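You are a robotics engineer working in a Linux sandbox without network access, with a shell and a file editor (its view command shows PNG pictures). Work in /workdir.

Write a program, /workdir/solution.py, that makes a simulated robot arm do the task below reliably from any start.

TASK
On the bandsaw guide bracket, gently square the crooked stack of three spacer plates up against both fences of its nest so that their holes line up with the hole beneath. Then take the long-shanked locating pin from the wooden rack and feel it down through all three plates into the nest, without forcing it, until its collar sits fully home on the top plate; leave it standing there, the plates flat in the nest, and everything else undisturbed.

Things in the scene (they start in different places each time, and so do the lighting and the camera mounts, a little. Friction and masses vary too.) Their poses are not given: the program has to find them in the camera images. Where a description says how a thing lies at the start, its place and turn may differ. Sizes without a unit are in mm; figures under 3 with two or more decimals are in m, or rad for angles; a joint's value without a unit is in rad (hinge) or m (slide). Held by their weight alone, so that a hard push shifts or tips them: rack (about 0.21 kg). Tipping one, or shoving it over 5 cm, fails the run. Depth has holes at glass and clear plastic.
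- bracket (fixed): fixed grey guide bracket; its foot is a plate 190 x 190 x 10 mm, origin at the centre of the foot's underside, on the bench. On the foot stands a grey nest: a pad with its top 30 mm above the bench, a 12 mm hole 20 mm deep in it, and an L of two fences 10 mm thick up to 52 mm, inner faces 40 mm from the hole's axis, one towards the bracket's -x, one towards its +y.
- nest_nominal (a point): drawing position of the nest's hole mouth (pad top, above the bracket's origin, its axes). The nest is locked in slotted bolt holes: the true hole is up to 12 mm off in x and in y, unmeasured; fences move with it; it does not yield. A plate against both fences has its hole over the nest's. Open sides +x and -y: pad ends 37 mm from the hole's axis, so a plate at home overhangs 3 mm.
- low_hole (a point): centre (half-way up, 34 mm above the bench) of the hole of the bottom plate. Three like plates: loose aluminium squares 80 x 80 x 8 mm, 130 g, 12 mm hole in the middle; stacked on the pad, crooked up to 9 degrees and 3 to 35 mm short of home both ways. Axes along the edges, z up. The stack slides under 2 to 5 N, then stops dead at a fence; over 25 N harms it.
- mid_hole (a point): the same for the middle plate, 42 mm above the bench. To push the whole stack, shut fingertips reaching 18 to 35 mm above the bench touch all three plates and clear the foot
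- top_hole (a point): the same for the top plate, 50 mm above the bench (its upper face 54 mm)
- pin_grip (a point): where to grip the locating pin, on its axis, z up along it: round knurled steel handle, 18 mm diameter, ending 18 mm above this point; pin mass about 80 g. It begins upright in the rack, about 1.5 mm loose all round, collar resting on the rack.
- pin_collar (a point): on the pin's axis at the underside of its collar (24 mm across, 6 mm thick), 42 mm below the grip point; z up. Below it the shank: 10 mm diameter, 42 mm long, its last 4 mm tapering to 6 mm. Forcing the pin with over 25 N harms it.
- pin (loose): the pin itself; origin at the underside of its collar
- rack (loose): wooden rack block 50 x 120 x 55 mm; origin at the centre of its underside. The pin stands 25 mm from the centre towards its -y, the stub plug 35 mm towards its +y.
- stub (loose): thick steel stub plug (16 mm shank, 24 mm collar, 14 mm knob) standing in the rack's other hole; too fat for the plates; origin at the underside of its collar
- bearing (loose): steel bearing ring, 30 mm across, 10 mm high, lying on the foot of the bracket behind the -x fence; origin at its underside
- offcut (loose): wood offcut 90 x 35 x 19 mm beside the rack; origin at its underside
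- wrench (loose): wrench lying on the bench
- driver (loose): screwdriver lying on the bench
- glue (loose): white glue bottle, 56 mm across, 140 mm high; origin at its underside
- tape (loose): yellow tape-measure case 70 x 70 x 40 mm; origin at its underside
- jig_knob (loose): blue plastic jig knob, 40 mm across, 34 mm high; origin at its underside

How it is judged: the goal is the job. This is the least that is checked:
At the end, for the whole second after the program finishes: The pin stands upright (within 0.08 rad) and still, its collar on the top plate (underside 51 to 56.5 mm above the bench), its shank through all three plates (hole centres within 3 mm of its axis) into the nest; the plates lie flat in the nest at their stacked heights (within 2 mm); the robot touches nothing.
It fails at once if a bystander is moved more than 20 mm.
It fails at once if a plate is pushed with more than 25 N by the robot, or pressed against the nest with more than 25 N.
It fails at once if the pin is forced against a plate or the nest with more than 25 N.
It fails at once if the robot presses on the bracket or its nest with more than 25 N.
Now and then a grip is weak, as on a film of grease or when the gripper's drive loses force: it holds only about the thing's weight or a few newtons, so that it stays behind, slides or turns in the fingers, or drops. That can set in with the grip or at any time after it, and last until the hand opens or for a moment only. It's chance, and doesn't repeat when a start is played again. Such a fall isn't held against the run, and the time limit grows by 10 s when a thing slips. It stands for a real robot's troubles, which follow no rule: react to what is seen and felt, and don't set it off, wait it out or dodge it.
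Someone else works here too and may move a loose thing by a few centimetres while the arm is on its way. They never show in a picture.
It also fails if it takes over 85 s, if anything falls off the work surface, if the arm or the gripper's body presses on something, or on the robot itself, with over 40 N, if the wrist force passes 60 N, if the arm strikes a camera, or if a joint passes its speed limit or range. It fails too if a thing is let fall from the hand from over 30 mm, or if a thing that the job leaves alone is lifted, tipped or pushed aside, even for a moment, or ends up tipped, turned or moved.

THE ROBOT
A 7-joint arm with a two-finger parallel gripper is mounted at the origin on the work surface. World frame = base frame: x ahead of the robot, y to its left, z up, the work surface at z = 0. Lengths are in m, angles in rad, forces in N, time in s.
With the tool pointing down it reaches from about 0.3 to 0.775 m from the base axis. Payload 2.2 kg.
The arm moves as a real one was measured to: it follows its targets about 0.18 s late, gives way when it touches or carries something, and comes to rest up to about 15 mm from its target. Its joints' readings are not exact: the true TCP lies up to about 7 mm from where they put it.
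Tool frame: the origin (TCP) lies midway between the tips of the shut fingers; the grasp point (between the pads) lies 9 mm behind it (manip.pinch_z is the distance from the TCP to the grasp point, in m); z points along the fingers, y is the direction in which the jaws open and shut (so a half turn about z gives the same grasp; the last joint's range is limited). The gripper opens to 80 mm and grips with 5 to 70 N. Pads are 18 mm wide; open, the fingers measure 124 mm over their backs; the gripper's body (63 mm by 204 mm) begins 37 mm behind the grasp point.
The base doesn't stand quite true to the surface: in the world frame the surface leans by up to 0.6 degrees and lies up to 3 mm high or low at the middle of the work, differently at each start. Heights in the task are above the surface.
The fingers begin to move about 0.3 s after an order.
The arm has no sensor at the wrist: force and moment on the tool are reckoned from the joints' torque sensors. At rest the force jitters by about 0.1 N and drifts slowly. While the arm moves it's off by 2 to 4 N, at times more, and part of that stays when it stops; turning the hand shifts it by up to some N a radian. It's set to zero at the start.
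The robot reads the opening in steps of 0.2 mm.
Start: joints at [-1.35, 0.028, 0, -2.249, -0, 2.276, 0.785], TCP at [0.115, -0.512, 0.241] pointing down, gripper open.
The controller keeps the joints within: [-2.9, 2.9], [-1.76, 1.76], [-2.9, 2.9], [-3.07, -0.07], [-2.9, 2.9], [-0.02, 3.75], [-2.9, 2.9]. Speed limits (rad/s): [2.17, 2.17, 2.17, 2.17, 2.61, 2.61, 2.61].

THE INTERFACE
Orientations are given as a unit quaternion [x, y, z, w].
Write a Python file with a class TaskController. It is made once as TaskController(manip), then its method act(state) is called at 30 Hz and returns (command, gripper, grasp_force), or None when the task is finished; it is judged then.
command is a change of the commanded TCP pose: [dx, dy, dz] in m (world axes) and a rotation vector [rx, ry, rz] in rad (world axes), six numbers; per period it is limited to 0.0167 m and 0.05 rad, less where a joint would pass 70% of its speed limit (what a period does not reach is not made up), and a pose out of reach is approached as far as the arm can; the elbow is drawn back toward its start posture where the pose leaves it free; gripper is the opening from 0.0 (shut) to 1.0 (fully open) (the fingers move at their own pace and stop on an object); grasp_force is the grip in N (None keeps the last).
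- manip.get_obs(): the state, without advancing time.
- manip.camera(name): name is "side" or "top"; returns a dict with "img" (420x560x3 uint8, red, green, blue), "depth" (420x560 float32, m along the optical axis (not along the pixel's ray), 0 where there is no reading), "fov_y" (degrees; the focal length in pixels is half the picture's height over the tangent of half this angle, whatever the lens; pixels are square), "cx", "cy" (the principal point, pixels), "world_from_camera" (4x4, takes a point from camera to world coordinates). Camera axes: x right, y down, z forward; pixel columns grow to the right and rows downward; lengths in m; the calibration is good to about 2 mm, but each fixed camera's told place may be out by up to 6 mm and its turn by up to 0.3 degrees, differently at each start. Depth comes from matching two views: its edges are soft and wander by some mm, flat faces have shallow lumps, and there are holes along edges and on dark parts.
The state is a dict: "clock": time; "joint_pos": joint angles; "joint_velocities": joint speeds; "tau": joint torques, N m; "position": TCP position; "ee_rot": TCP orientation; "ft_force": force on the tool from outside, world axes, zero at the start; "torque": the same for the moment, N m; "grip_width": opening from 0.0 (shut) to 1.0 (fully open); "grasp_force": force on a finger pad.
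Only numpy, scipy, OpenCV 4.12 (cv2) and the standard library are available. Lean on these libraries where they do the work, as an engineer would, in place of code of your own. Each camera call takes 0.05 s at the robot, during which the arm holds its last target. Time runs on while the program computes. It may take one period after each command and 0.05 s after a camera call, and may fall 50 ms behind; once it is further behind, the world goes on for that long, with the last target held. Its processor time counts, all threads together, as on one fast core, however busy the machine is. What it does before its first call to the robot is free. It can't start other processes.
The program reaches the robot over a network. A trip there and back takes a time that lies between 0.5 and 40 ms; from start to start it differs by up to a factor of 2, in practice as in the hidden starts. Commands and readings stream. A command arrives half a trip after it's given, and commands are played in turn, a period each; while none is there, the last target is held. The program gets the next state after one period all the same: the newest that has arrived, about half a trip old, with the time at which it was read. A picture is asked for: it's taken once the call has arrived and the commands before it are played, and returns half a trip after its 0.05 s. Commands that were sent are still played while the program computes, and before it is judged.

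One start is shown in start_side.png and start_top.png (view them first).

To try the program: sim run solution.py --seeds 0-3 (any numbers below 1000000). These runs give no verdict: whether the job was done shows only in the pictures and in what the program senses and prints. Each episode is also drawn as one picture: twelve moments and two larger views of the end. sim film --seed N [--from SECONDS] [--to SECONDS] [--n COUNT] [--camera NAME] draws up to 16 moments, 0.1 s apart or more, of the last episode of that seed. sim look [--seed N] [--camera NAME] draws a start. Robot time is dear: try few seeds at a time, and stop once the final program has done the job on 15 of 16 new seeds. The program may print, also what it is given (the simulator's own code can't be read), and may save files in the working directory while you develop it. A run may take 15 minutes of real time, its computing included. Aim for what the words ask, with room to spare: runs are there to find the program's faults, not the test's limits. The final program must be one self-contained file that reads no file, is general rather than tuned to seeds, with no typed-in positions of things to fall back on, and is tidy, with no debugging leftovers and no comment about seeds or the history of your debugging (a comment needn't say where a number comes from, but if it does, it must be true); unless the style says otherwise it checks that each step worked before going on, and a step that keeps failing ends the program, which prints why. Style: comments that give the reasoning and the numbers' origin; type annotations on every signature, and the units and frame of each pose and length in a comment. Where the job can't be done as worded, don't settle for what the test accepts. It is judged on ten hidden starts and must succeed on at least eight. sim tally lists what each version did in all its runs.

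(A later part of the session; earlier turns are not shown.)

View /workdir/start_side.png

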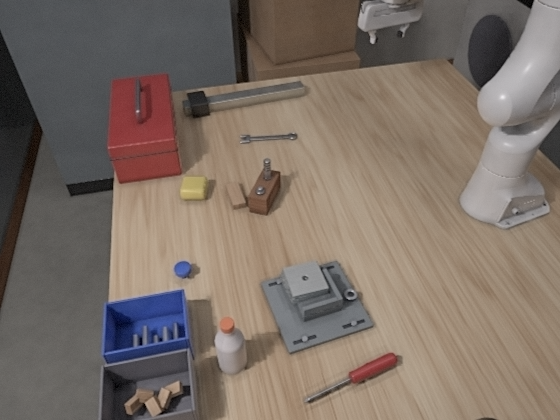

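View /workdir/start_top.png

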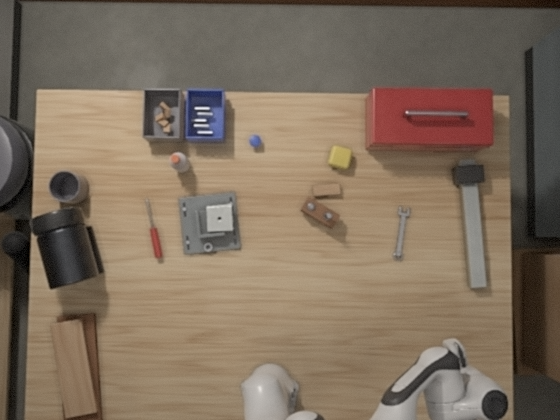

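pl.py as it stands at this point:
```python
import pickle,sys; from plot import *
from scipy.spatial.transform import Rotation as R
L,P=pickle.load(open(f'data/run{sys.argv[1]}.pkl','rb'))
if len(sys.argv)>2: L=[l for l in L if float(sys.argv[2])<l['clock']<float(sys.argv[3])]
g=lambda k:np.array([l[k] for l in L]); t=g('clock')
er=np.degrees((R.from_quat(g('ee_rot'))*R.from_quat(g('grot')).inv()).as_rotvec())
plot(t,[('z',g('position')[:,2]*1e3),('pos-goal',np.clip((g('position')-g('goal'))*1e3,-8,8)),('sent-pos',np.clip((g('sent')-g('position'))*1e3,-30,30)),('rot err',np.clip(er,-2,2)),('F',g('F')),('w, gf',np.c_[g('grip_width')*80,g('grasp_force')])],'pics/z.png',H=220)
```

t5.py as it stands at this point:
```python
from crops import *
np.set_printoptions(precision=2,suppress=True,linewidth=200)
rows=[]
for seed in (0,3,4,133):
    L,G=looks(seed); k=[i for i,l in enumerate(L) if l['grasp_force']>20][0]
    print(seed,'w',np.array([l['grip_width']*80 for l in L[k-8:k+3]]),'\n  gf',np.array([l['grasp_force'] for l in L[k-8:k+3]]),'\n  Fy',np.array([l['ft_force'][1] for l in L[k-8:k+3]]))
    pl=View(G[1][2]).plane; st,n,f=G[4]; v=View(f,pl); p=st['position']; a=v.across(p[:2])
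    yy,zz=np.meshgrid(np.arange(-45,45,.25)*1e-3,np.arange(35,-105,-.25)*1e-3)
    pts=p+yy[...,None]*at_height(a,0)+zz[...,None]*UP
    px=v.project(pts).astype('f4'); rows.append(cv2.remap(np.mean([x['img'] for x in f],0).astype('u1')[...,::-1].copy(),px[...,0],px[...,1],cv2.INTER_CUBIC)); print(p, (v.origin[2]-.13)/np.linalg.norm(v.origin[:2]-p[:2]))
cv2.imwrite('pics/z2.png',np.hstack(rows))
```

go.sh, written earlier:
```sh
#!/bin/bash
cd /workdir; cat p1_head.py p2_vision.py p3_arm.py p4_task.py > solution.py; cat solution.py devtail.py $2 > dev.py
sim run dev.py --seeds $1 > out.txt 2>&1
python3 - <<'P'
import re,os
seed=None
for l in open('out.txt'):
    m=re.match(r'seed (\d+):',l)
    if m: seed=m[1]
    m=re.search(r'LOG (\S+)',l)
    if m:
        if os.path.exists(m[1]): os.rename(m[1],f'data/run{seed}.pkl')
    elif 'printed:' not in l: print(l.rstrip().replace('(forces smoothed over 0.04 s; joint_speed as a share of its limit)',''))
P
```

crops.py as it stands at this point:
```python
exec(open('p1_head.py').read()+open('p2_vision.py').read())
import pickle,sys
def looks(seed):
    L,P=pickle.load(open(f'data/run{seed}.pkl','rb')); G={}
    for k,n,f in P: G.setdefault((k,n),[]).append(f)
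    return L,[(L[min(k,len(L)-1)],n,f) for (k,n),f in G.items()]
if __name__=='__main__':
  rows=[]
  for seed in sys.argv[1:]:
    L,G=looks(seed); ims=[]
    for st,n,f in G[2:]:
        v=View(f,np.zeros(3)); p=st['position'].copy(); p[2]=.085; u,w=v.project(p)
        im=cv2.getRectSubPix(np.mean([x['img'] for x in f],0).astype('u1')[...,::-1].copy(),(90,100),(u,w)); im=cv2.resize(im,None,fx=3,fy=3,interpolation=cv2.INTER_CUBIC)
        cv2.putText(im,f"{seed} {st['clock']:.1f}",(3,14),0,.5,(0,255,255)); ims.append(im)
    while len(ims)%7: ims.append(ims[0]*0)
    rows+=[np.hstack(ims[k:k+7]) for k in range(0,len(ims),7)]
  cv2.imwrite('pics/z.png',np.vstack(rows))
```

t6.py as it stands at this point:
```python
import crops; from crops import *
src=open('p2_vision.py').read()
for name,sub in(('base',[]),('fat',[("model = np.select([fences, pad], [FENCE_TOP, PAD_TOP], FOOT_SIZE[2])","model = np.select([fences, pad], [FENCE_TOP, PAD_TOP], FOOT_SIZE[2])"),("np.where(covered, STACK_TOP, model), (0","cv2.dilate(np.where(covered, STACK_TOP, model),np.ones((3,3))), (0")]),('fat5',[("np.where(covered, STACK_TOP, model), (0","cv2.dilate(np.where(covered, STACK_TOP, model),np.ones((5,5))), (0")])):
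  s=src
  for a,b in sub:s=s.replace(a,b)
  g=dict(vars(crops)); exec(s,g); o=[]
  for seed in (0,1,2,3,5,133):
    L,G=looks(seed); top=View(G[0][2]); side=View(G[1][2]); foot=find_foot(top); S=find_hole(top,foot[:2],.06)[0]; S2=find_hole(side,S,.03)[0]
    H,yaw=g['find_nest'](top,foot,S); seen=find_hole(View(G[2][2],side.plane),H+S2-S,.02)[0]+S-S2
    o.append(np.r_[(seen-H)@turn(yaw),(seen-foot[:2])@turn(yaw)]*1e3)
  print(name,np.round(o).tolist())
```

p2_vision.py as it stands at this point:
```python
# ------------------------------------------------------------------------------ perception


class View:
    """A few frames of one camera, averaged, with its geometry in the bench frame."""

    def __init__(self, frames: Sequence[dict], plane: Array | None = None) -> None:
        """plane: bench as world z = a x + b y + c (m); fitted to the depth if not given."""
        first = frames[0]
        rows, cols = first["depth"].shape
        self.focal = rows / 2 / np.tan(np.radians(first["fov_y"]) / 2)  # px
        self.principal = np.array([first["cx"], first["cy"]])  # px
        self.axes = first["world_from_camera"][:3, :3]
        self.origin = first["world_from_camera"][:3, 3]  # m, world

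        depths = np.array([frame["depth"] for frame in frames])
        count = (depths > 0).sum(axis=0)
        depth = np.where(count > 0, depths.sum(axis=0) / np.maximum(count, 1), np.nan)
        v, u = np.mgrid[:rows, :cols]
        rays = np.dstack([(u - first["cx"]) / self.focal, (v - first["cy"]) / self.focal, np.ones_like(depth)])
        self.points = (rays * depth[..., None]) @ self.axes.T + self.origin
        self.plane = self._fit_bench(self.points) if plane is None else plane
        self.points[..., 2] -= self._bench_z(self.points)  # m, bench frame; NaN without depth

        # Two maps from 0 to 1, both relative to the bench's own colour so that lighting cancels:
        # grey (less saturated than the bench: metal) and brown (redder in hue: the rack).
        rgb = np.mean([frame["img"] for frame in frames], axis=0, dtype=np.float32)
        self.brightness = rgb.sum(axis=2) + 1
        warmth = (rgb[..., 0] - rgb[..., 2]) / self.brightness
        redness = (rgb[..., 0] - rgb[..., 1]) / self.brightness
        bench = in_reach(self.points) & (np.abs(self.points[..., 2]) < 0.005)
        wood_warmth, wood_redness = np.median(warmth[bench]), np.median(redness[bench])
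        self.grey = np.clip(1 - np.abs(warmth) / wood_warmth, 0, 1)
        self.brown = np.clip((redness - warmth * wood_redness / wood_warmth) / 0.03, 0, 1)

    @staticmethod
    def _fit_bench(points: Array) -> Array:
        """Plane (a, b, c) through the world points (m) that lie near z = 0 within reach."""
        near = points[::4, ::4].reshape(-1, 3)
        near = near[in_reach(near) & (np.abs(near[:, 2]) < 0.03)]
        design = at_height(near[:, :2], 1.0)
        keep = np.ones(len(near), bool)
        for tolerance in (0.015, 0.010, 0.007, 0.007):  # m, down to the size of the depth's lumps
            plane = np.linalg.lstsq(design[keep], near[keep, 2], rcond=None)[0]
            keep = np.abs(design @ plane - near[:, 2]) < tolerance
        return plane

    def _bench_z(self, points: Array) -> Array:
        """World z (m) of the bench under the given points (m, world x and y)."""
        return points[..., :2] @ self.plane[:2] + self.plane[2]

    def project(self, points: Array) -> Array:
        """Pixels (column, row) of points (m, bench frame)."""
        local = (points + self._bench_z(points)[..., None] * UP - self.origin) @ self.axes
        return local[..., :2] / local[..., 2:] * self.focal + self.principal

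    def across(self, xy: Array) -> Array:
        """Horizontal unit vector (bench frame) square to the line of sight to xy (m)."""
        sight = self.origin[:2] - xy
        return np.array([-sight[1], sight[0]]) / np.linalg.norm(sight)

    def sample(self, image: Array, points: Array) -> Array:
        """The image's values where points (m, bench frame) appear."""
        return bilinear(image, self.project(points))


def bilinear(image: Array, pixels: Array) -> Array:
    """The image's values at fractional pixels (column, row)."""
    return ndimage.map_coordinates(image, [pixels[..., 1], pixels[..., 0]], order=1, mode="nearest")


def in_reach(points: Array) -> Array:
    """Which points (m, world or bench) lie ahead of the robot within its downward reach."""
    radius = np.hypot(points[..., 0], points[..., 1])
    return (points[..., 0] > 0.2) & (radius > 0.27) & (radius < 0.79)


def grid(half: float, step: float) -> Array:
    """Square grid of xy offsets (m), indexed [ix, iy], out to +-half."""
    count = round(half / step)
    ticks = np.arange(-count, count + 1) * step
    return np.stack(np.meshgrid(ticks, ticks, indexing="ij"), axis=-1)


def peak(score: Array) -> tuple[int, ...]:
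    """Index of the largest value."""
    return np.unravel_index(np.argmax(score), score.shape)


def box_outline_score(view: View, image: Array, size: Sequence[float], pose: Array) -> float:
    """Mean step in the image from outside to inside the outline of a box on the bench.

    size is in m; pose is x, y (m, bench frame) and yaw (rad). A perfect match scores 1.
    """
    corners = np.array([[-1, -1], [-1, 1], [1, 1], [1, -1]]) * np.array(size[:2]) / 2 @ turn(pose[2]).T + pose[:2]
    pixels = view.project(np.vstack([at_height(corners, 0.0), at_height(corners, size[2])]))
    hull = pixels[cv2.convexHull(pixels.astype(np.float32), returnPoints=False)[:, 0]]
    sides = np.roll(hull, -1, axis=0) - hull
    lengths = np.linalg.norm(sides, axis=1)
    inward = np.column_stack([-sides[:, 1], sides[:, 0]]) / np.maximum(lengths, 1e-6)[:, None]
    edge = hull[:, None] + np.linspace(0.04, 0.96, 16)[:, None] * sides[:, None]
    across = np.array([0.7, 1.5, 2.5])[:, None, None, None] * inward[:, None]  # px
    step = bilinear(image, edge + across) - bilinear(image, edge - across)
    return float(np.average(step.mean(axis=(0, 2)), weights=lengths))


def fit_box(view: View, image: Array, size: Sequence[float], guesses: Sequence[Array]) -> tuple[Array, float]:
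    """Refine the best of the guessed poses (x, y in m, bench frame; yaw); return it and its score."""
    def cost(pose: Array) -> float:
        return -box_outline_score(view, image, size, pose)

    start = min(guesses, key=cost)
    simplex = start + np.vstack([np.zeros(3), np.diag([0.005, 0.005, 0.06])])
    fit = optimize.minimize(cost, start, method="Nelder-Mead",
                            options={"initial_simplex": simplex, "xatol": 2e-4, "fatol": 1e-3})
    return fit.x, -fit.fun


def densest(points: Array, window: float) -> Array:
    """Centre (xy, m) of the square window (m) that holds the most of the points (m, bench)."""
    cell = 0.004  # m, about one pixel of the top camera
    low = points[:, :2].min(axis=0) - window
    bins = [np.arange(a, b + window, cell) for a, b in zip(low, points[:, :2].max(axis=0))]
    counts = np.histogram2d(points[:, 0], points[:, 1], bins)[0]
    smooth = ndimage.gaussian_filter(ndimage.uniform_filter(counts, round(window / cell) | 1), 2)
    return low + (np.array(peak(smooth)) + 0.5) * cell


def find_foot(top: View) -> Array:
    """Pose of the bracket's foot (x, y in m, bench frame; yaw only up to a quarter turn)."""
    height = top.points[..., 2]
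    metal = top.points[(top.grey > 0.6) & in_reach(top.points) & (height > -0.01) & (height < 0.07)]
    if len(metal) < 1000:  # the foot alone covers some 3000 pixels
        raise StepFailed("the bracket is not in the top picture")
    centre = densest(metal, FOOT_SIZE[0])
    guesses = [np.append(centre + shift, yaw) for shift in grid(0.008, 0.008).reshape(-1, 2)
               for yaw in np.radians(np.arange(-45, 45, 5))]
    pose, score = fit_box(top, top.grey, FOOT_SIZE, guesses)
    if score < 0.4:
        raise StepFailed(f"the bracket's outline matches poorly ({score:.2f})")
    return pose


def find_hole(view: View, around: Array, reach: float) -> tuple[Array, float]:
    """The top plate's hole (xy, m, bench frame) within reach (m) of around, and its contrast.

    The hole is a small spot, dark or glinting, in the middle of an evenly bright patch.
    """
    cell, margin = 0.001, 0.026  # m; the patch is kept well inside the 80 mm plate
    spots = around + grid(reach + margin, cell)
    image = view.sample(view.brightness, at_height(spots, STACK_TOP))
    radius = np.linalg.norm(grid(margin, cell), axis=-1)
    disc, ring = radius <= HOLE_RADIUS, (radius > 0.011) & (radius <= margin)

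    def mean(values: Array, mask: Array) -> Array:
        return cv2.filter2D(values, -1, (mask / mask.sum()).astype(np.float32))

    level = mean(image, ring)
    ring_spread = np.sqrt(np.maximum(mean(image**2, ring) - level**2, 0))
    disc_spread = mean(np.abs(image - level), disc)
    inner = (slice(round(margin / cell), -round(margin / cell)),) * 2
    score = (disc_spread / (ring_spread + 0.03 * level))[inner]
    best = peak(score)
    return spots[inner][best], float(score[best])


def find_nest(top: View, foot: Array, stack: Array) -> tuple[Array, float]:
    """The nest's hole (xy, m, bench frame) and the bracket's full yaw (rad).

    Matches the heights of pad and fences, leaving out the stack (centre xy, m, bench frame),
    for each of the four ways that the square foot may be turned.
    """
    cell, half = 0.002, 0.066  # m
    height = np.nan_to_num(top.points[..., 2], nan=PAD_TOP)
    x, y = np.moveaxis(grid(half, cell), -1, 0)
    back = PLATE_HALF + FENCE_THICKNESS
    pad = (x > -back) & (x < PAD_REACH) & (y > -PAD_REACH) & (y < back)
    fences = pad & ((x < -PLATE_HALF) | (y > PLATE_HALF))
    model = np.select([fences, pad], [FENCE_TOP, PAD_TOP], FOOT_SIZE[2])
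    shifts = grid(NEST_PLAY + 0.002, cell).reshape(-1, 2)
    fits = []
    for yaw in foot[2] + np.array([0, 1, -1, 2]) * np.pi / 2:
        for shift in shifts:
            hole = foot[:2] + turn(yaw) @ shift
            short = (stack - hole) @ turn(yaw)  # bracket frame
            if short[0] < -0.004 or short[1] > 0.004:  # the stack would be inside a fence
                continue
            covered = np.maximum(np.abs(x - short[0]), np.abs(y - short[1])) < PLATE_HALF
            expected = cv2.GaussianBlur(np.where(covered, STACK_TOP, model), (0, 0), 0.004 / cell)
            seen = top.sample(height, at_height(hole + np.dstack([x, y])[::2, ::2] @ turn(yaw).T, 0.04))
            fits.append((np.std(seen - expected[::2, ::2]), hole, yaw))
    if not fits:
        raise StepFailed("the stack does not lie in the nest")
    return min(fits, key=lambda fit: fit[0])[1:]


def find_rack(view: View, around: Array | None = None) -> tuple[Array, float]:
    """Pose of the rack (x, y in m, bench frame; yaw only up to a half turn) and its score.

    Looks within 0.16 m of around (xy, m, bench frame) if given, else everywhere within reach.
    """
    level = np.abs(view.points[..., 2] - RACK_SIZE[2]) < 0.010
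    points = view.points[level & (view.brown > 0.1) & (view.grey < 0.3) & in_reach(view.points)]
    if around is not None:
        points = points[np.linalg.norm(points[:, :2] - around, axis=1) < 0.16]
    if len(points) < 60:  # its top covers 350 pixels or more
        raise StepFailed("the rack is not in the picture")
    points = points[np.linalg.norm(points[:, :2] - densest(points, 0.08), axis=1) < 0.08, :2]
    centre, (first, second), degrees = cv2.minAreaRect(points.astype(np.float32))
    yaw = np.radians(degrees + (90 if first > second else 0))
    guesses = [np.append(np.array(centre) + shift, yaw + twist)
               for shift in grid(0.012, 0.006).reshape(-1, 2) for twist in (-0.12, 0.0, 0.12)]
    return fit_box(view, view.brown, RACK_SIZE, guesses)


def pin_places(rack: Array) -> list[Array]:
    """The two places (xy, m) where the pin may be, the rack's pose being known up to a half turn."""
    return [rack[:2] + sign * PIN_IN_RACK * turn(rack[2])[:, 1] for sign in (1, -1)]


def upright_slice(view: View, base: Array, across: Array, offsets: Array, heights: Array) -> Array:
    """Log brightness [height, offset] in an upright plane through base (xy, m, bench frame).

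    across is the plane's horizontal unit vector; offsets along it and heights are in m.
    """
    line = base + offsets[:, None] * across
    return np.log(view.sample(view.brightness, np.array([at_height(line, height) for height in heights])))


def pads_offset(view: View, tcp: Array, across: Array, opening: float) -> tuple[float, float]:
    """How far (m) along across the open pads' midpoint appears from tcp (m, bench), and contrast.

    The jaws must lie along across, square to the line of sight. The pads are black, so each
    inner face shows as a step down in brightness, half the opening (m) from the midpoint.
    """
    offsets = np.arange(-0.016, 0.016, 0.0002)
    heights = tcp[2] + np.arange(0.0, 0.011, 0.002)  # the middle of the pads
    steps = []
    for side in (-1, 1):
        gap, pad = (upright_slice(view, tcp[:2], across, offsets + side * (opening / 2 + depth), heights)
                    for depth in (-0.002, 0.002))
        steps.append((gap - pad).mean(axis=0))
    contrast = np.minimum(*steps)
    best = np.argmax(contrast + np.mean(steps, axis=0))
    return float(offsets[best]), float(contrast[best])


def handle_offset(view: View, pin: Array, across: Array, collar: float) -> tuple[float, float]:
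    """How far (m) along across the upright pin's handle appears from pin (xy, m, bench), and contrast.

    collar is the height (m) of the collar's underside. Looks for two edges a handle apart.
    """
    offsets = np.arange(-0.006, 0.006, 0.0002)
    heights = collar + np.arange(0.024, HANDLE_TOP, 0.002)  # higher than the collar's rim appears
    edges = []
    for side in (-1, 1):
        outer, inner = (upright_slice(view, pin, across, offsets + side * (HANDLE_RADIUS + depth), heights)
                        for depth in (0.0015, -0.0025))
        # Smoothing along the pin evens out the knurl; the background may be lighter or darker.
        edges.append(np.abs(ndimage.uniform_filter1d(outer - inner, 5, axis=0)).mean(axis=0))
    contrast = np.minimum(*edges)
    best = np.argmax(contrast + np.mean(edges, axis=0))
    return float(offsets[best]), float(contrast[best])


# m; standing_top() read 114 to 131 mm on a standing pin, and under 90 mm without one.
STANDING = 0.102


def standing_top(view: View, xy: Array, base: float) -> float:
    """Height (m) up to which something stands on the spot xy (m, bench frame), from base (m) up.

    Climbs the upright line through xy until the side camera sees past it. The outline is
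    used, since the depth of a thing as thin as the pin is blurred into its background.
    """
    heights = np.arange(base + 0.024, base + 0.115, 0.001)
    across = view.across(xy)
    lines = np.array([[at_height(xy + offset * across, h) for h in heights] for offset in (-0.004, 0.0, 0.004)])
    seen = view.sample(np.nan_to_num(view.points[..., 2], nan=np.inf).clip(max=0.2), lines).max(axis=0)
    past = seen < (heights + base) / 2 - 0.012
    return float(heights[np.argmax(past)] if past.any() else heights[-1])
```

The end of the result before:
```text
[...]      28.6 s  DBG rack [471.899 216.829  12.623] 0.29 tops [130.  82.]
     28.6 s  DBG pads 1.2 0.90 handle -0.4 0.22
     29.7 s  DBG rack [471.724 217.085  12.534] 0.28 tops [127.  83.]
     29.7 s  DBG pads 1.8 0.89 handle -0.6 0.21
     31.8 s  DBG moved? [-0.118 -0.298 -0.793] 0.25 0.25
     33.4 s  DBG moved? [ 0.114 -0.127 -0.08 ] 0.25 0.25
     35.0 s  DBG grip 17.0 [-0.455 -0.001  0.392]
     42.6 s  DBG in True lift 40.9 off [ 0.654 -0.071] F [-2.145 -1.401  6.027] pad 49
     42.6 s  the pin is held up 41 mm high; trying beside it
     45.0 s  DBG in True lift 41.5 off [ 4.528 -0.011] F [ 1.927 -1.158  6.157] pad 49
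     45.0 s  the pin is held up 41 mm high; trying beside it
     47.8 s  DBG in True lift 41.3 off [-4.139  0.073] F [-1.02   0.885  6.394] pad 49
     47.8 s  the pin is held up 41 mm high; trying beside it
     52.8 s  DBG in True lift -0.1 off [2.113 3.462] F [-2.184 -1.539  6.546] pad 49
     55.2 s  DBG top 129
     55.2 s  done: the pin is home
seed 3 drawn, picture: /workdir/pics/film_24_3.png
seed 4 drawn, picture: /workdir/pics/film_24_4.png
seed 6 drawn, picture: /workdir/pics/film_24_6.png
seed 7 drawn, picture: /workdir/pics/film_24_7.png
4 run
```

```bash
cd /workdir; cat > t7.py <<'E'
import re,sys,pickle,numpy as np
from scipy.spatial.transform import Rotation as R
txt=open('out.txt').read()
for blk in re.split(r'(?=seed \d+: )',txt)[1:]:
    seed=re.match(r'seed (\d+)',blk)[1]; yaw=np.radians(float(re.search(r'turned (\S+) deg',blk)[1])); m=re.findall(r'(\S+) s  DBG in \w+ lift (\S+) off \[(.*?)\]',blk)
    if not m: continue
    t,l,o=m[-1]; L,_=pickle.load(open(f'data/run{seed}.pkl','rb')); st=min(L,key=lambda s:abs(s['clock']-float(t)))
    w=R.from_quat(st['grot']).apply(list(map(float,o.split()))+[0]); print(seed,l,R.from_euler('z',-yaw).apply(w)[:2].round(1),len(m))
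E
python3 t7.py; python3 pl.py 4 5 50
```

View /workdir/pics/z.png

```text
3 -2.2 [ 1.2 -0.9] 1
4 -1.2 [-1.   2.5] 1
6 0.2 [2.1 1.3] 1
7 -0.1 [ 1.5 -3.8] 4
```

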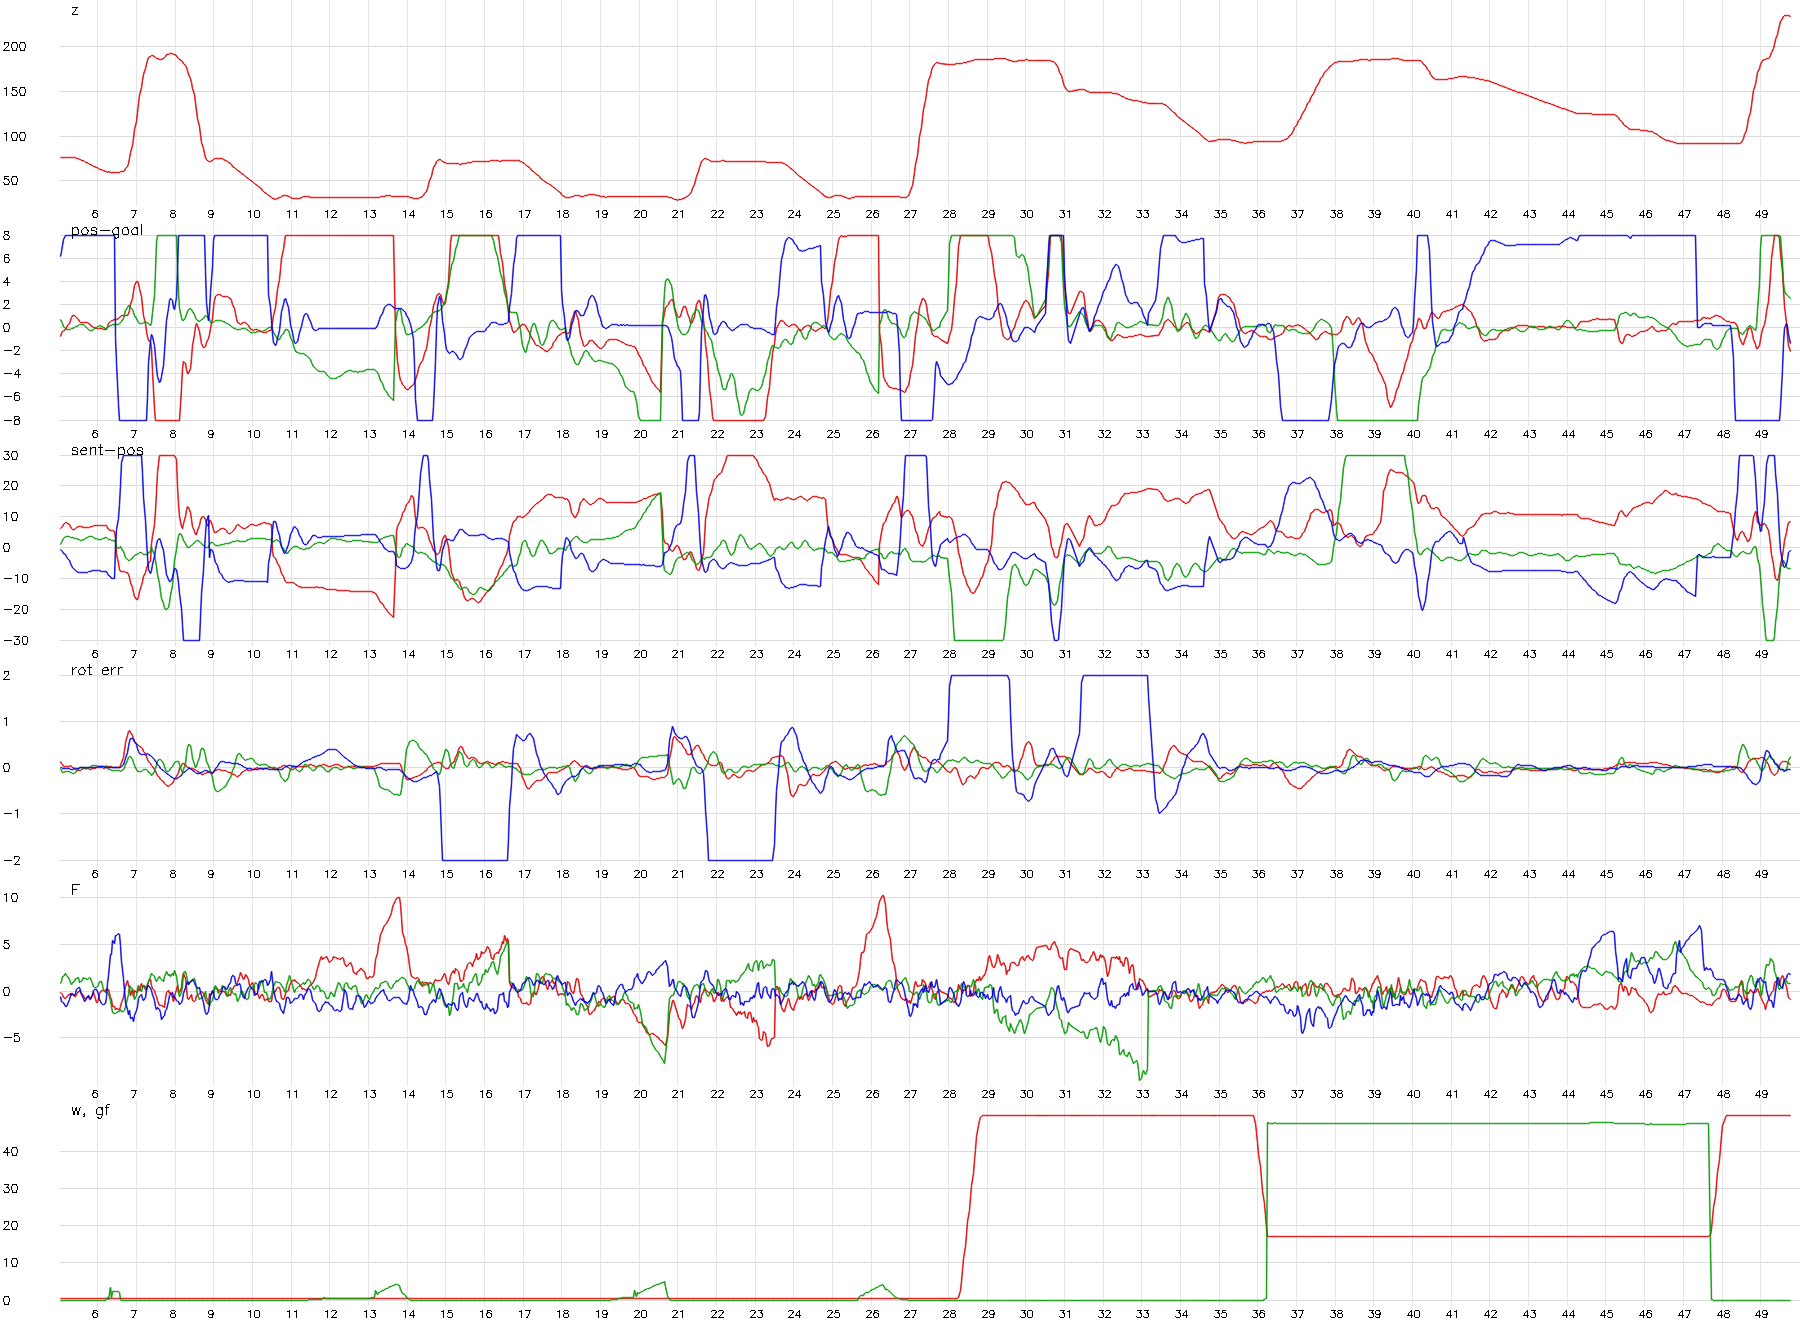

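```bash
cd /workdir; cat > t5.py <<'E'
from crops import *
np.set_printoptions(precision=2,suppress=True,linewidth=200)
rows=[]
for seed in sys.argv[1:]:
    L,G=looks(seed); k=[i for i,l in enumerate(L) if l['grasp_force']>20][0]
    print(seed,'w',np.array([l['grip_width']*80 for l in L[k-6:k+2]]),L[k+60]['grip_width']*80,'\n  gf',np.array([l['grasp_force'] for l in L[k-6:k+2]]),L[k+60]['grasp_force'],'\n  Fy',np.array([l['ft_force'][1] for l in L[k-6:k+2]]))
    pl=View(G[1][2]).plane; st,n,f=G[4]; v=View(f,pl); p=st['position'].copy(); a=v.across(p[:2])
    p[:2]=L[k]['goal'][:2]; print(st['position']-p); p=st['position']
    yy,zz=np.meshgrid(np.arange(-45,45,.25)*1e-3,np.arange(35,-105,-.25)*1e-3)
    pts=p+yy[...,None]*at_height(a,0)+zz[...,None]*UP
    px=v.project(pts).astype('f4'); rows.append(cv2.remap(np.mean([x['img'] for x in f],0).astype('u1')[...,::-1].copy(),px[...,0],px[...,1],cv2.INTER_CUBIC)); print(p-[0,0,L[k]['goal'][2]], (v.origin[2]-.13)/np.linalg.norm(v.origin[:2]-p[:2]))
cv2.imwrite('pics/z2.png',np.hstack(rows))
E
python3 t5.py 3 4 6 7
```

View /workdir/pics/z2.png

```text
3 w [36.13 32.74 29.34 26.19 22.79 19.64 16.97 16.97] 16.97391304347826 
  gf [ 0.    0.    0.    0.    0.    0.12 50.12 50.  ] 49.99806705862284 
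  Fy [-4.2  -3.76 -3.97 -3.65 -3.72 -3.48 -3.62 -3.08]
[0. 0. 0.]
[0.62 0.17 0.06] 1.120602810716391
4 w [36.13 32.74 29.34 26.19 22.79 19.64 17.22 17.22] 17.216397515527948 
  gf [ 0.    0.    0.    0.14  0.27  0.34 47.84 47.74] 47.73384869098663 
  Fy [0.69 1.   0.95 0.42 0.27 0.4  1.34 1.17]
[0. 0. 0.]
[ 0.63 -0.23  0.06] 0.7428045003344617
6 w [36.13 32.74 29.34 26.19 22.79 19.64 16.97 16.97] 16.97391304347826 
  gf [ 0.    0.    0.    0.35  0.08  0.33 49.25 49.14] 49.14447717368603 
  Fy [-1.48 -1.72 -1.39 -1.27 -1.13 -0.61 -0.17 -0.39]
[0. 0. 0.]
[ 0.59 -0.09  0.06] 0.8278519440631699
7 w [36.86 33.46 30.31 26.92 23.76 20.37 17.22 16.97] 16.97391304347826 
  gf [ 0.    0.    0.    0.    0.11  0.34 35.93 49.34] 49.339576587080956 
  Fy [1.4  1.34 0.86 1.31 1.33 1.37 1.62 0.01]
[0. 0. 0.]
[0.48 0.19 0.06] 1.1800680930559546
```

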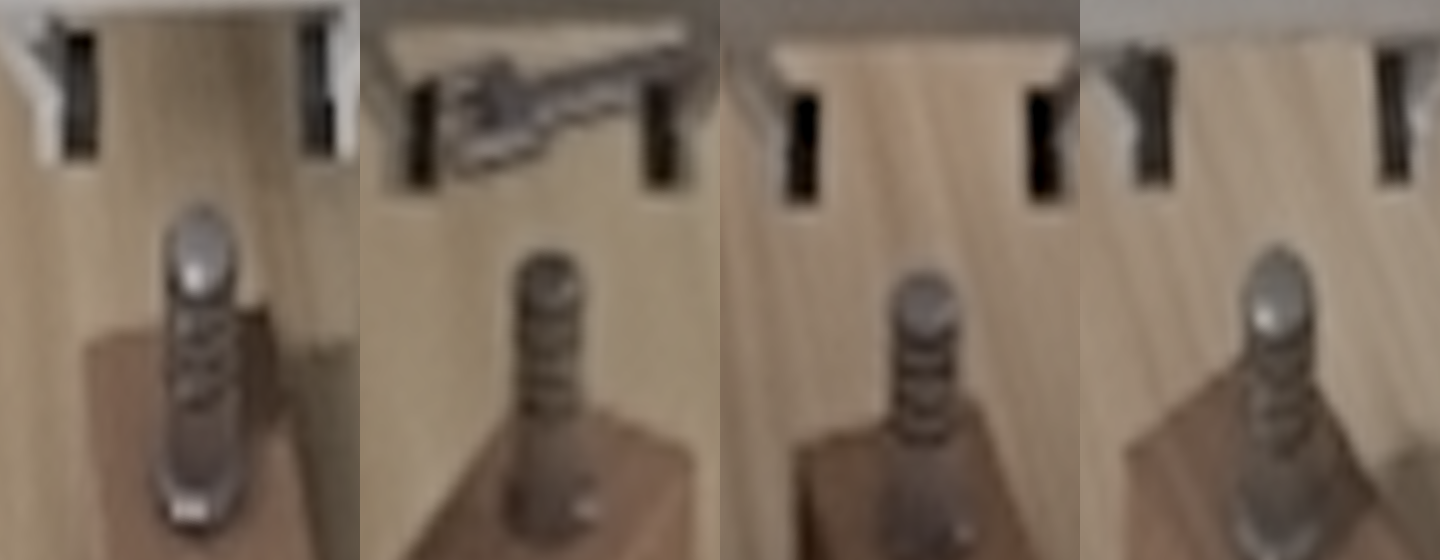

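```bash
cd /workdir; cat > exp2.py <<'E'

_B2=TaskController
class TaskController(_B2):
    def job(self):
        arm=self.arm; home=arm.goal.copy(),arm.goal_rot
        self.survey()
        yield from self.take_from_rack()
        frac=(self.foot[0]*1e4)%1*.9+.1
        a=arm.goal[:2].copy(); D=np.linalg.norm(self.stack-a); self.hole=self.stack
        for _ in self.carry_over():
            if np.linalg.norm(arm.goal[:2]-a)>D*(frac-.15): self.holding=False; arm.opening=.021
            yield
        self.say(f'frac {frac:.2f}')
        yield from arm.wait(.3)
        yield from arm.move(home[0],home[1],.3); yield from arm.wait(.8)
        self.look('top',3); self.look('side',3)
E
./go.sh 10-15 exp2.py | grep -e seed.*ran -e frac -e giv -e Err -e grip -e moved
cat > t8.py <<'E'
from crops import *
rows=[]
for seed in sys.argv[1:]:
    L,G=looks(seed); ims=[]
    for a,b,sl,sz in((G[0],G[-2],np.s_[130:310,140:420],(560,360)),(G[1],G[-1],np.s_[120:390,120:420],(400,360))):
        A,B=[np.mean([x['img'] for x in g[2]],0)[sl][...,::-1] for g in(a,b)]
        ims+=[cv2.resize(B.astype('u1'),sz,interpolation=cv2.INTER_CUBIC),cv2.resize(np.clip(128+2*(B-A),0,255).astype('u1'),sz,interpolation=cv2.INTER_CUBIC)]
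    rows.append(np.hstack(ims))
cv2.imwrite('pics/z.png',np.vstack(rows))
E
python3 t8.py 10 11 12 13 14 15
```

View /workdir/pics/z.png

```text
seed 10: ran (19.88 s, 0.14 s of it while the program computed)
      6.8 s  DBG moved? [ 0.09   0.106 -0.281] 0.37 0.37
      8.4 s  DBG moved? [-0.012  0.509 -0.015] 0.32 0.32
     10.2 s  DBG grip 17.0 [-1.495 -0.753  0.45 ]
     14.2 s  frac 0.73
seed 11: ran (18.03 s, 0.12 s of it while the program computed)
      6.2 s  DBG moved? [ 0.18  -0.082 -0.01 ] 0.42 0.42
      7.9 s  DBG moved? [ 0.077 -0.073  0.046] 0.39 0.39
      8.9 s  DBG grip 17.0 [-0.24  -0.511  0.712]
     12.6 s  frac 0.35
seed 12: ran (19.9 s, 0.13 s of it while the program computed)
      7.7 s  DBG moved? [0.045 0.012 0.113] 0.66 0.66
      9.3 s  DBG moved? [0.093 0.155 0.133] 0.65 0.65
     11.0 s  DBG grip 17.0 [-0.444 -0.189  0.556]
     15.1 s  frac 0.65
seed 13: ran (18.77 s, 0.13 s of it while the program computed)
      7.6 s  DBG moved? [-0.165 -0.131 -0.318] 0.24 0.24
      9.2 s  DBG moved? [ 0.053  0.61  -0.075] 0.23 0.23
     10.8 s  DBG grip 17.0 [-0.278 -0.068  0.045]
     14.2 s  frac 0.86
seed 14: ran (19.56 s, 0.16 s of it while the program computed)
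      7.4 s  DBG moved? [ 0.166 -0.15   0.796] 0.53 0.53
      9.1 s  DBG moved? [-0.094 -0.436 -0.069] 0.48 0.48
     10.1 s  DBG grip 17.0 [ 0.435 -0.995  0.271]
     15.2 s  frac 0.55
seed 15: ran (19.22 s, 0.12 s of it while the program computed)
      7.6 s  DBG moved? [-0.09   0.392  0.322] 0.49 0.49
      9.2 s  DBG moved? [-0.125  0.494 -0.077] 0.42 0.42
     10.9 s  DBG grip 16.5 [-0.816 -0.03   0.342]
     13.7 s  frac 0.93
```

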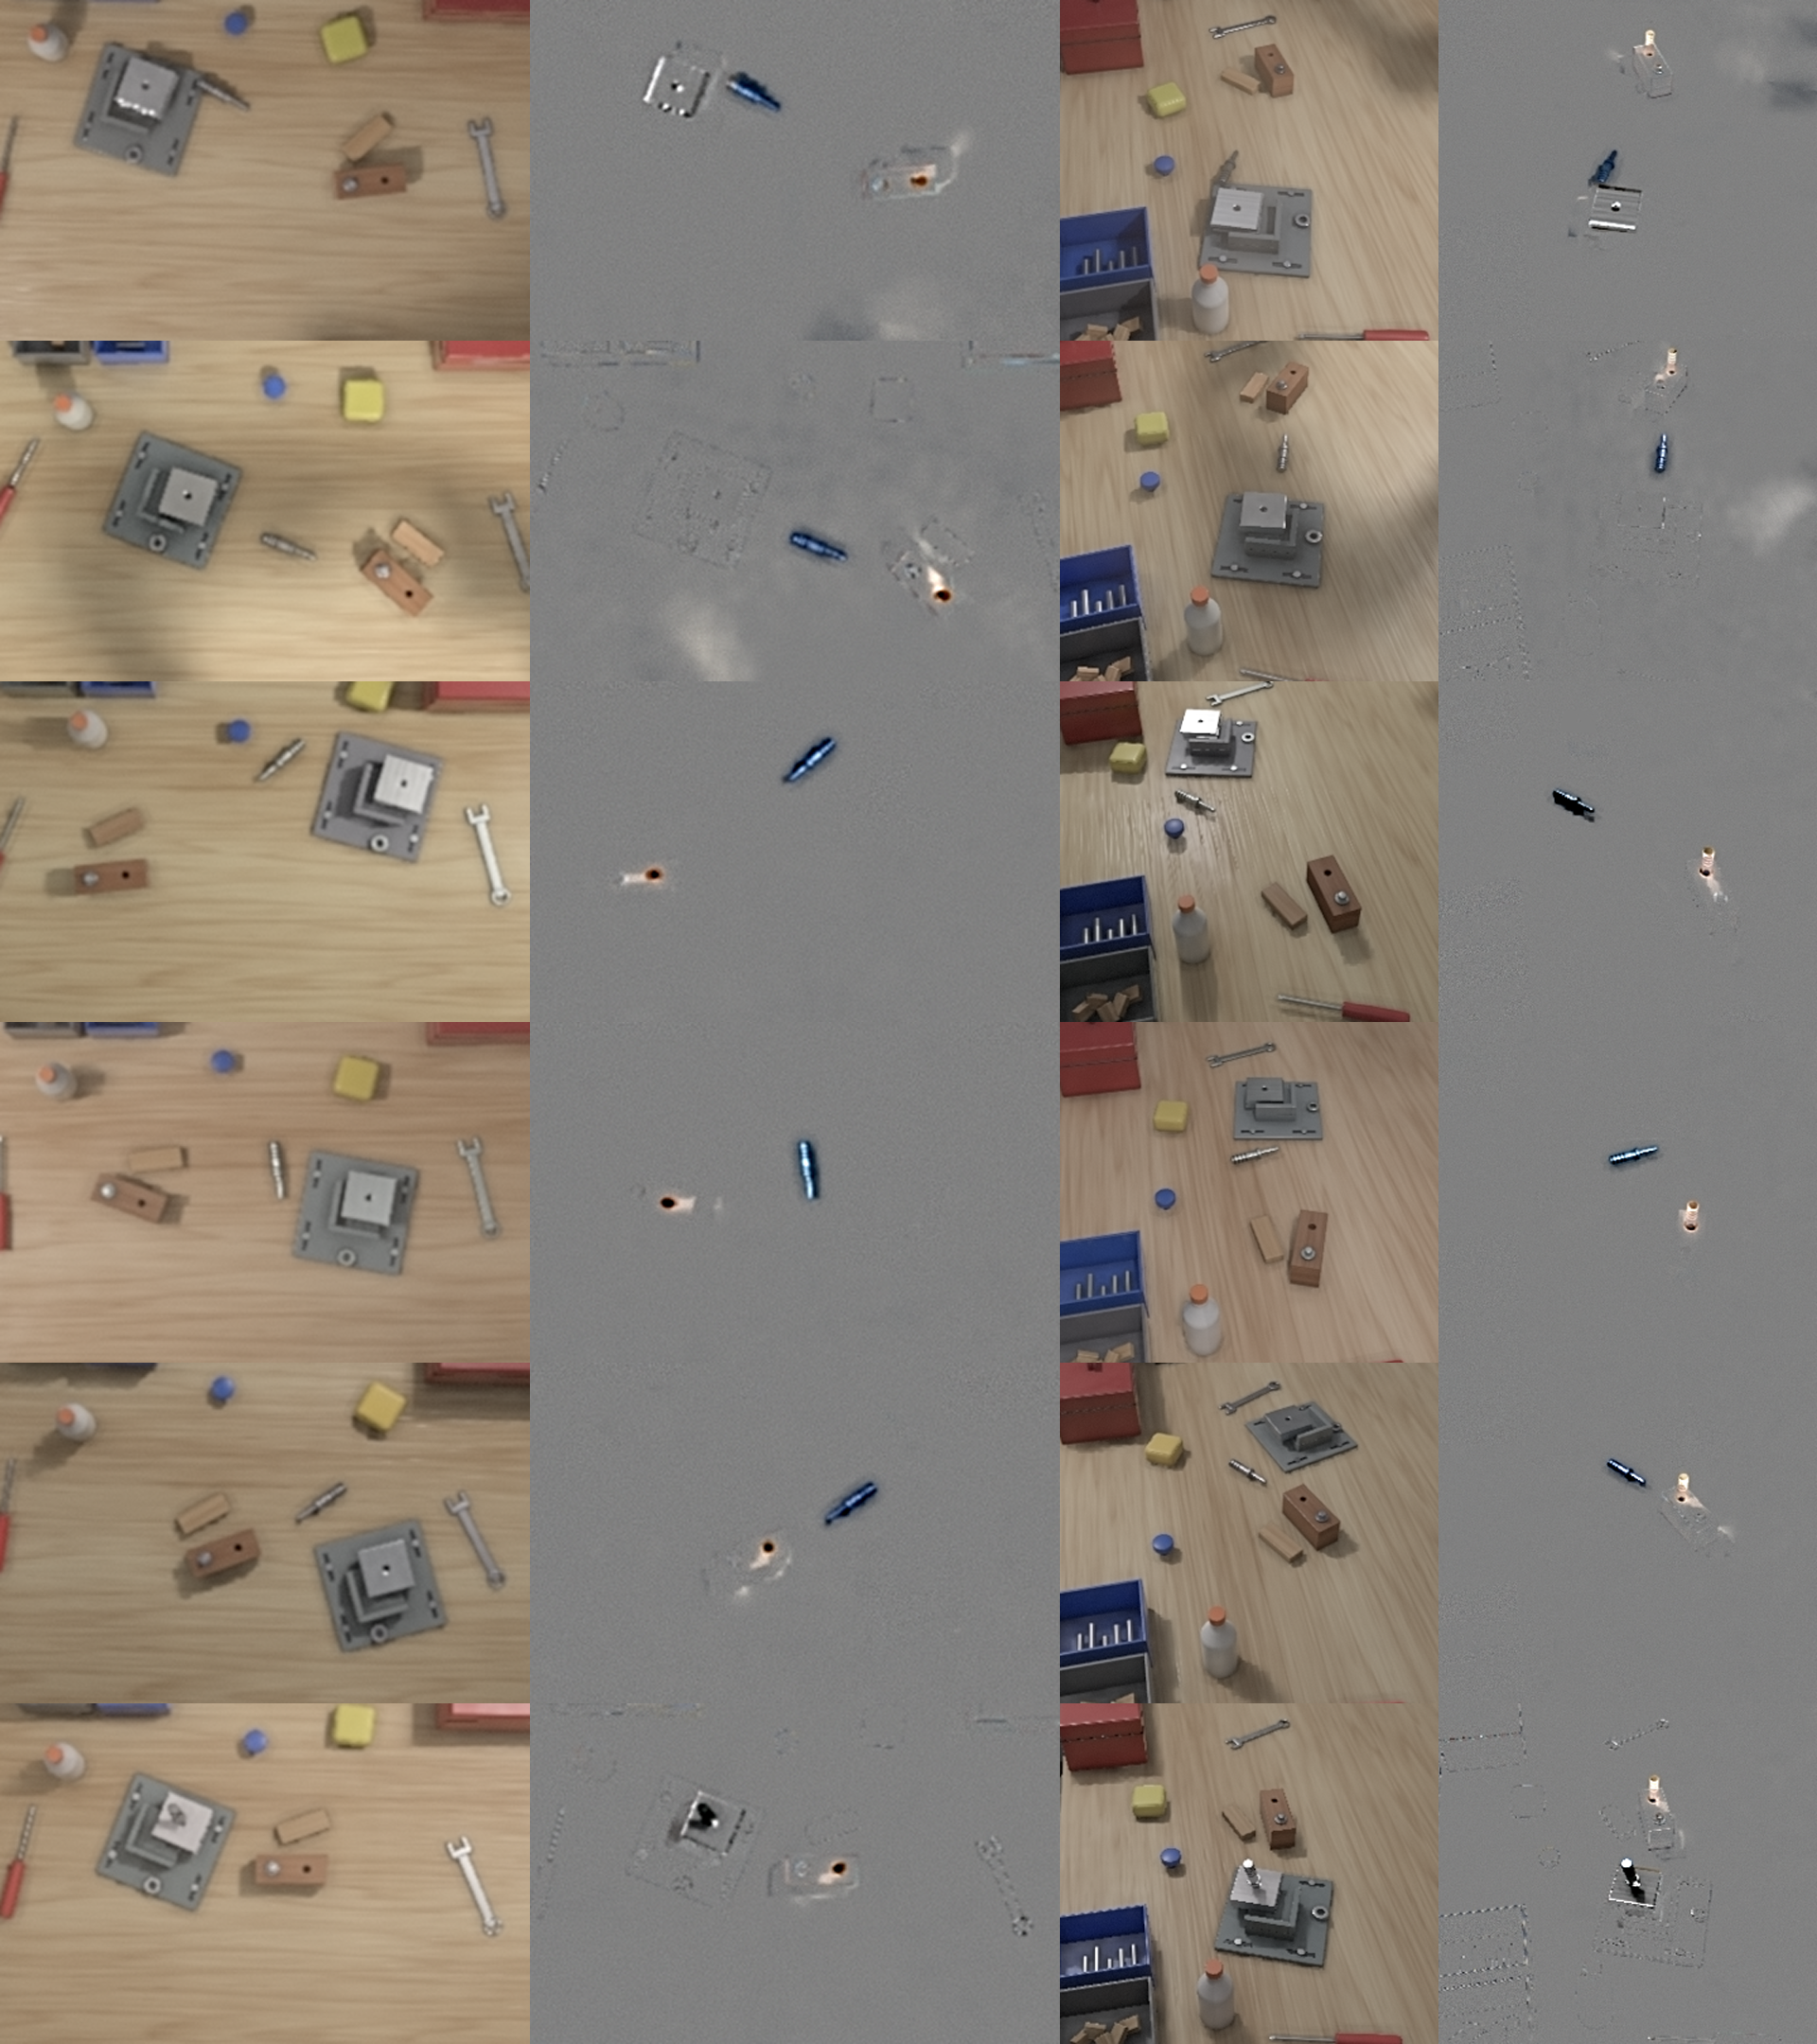

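```bash
cd /workdir; cat >> p2_vision.py <<'E'
def pin_radius(along: Array) -> Array:
    """The pin's radius (m) at distances along its axis (m, from the collar's underside); 0 beyond."""
    ends = (-SHANK_LENGTH, 0.0, COLLAR_THICKNESS, HANDLE_TOP)
    return np.select([along < end for end in ends], [0.0, SHANK_RADIUS, COLLAR_RADIUS, HANDLE_RADIUS], 0.0)


def new_metal(now: View, before: View) -> Array:
    """Map (0 to 1) of where steel has appeared between two views from the same camera.

    On wood it shows as a gain in greyness, which shadows do not give. On the grey bracket it
    shows as a change of brightness together with a gain in height.
    """
    on_wood = np.clip((now.grey - before.grey) / 0.5, 0, 1)
    risen = ndimage.gaussian_filter(np.nan_to_num(now.points[..., 2] - before.points[..., 2]), 1.5)
    changed = ndimage.gaussian_filter(np.abs(np.log(now.brightness / before.brightness)), 0.7)
    on_metal = np.clip(changed / 0.2, 0, 1) * np.clip(risen / 0.006, 0, 1) * (risen < 0.022)
    return np.where(before.grey > 0.6, on_metal, on_wood).astype(np.float32)


def find_lying_pin(view: View, evidence: Array, around: Array) -> tuple[Array, float]:
    """The lying pin within 0.45 m of around (xy, m, bench frame), from the top camera's new_metal().

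    Returns its collar's x, y (m, bench frame) and the heading of its handle (rad), and a score.
    """
    def template(heading: float, cell: float) -> Array:
        """Weights that average over the pin's outline and subtract the band around it."""
        local = grid(0.072, cell) @ turn(heading)
        inside = np.abs(local[..., 1]) < pin_radius(local[..., 0])
        band = ndimage.binary_dilation(inside, iterations=round(0.010 / cell)) & ~inside
        return (inside / inside.sum() - band / band.sum()).astype(np.float32)

    spots = around + grid(0.45, 0.003)
    image = view.sample(evidence, at_height(spots, COLLAR_RADIUS)) * in_reach(spots)
    headings = np.radians(np.arange(0, 360, 10))
    scores = np.array([cv2.filter2D(image, -1, template(heading, 0.003)) for heading in headings])
    turned, *cell = peak(scores)

    weights, local = template(0.0, 0.001), grid(0.072, 0.001)
    local, weights = local[weights != 0], weights[weights != 0]

    def cost(pose: Array) -> float:
        return -float(view.sample(evidence, at_height(pose[:2] + local @ turn(pose[2]).T, COLLAR_RADIUS)) @ weights)

    start = np.append(spots[tuple(cell)], headings[turned])
    fit = refine(cost, start)
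    return fit.x, -fit.fun


E
python3 - <<'E'
s=open('p2_vision.py').read()
a=s.index("    start = min(guesses, key=cost)"); b=s.index("    return fit.x, -fit.fun")
s=s[:a]+"    fit = refine(cost, min(guesses, key=cost))\n"+s[b:]
s=s.replace("def box_outline_score",'''def refine(cost: Callable[[Array], float], start: Array) -> optimize.OptimizeResult:
    """Minimise cost over a planar pose (x, y in m; yaw in rad) that is already close."""
    simplex = start + np.vstack([np.zeros(3), np.diag([0.005, 0.005, 0.06])])
    return optimize.minimize(cost, start, method="Nelder-Mead",
                             options={"initial_simplex": simplex, "xatol": 2e-4, "fatol": 1e-3})


def box_outline_score''')
open('p2_vision.py','w').write(s)
E
cat > t9.py <<'E'
from crops import *
import time
rows=[]
for seed in sys.argv[1:]:
    L,G=looks(seed); t0=View(G[0][2]); g=[x for x in G if x[1]=='top'][1]; t1=View(g[2],t0.plane); e=new_metal(t1,t0); t=time.process_time()
    p,sc=find_lying_pin(t1,e,np.array([.55,0])); print(seed,p.round(3),round(sc,2),round(time.process_time()-t,2))
    u=t1.project(at_height(p[:2],.012)); ims=[]
    for im in(np.mean([x['img'] for x in g[2]],0).astype('u1')[...,::-1].copy(),cv2.cvtColor((e*255).astype('u1'),8)):
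        im=cv2.resize(cv2.getRectSubPix(im,(61,61),tuple(u)),None,fx=5,fy=5,interpolation=cv2.INTER_CUBIC)
        al=np.arange(-.042,.06,.001); r=pin_radius(al); o=np.r_[np.c_[al,r],np.c_[al,-r][::-1]]@turn(p[2]).T+p[:2]
        cv2.polylines(im,[((t1.project(at_height(o,.012))-u)*5+152).round().astype('i4')],True,(0,255,0)); ims.append(im)
    rows.append(np.vstack(ims))
cv2.imwrite('pics/z.png',np.hstack(rows))
E
python3 t9.py 10 11 12 13 14 15
```

View /workdir/pics/z.png

```text
10 [0.634 0.036 1.076] 0.61 0.24
11 [ 0.458 -0.062  1.186] 0.61 0.25
12 [ 0.687 -0.051  5.445] 0.69 0.26
13 [ 0.557 -0.042  0.132] 0.71 0.24
14 [ 0.559 -0.12   5.36 ] 0.59 0.24
15 [0.605 0.18  4.652] 0.31 0.24
```

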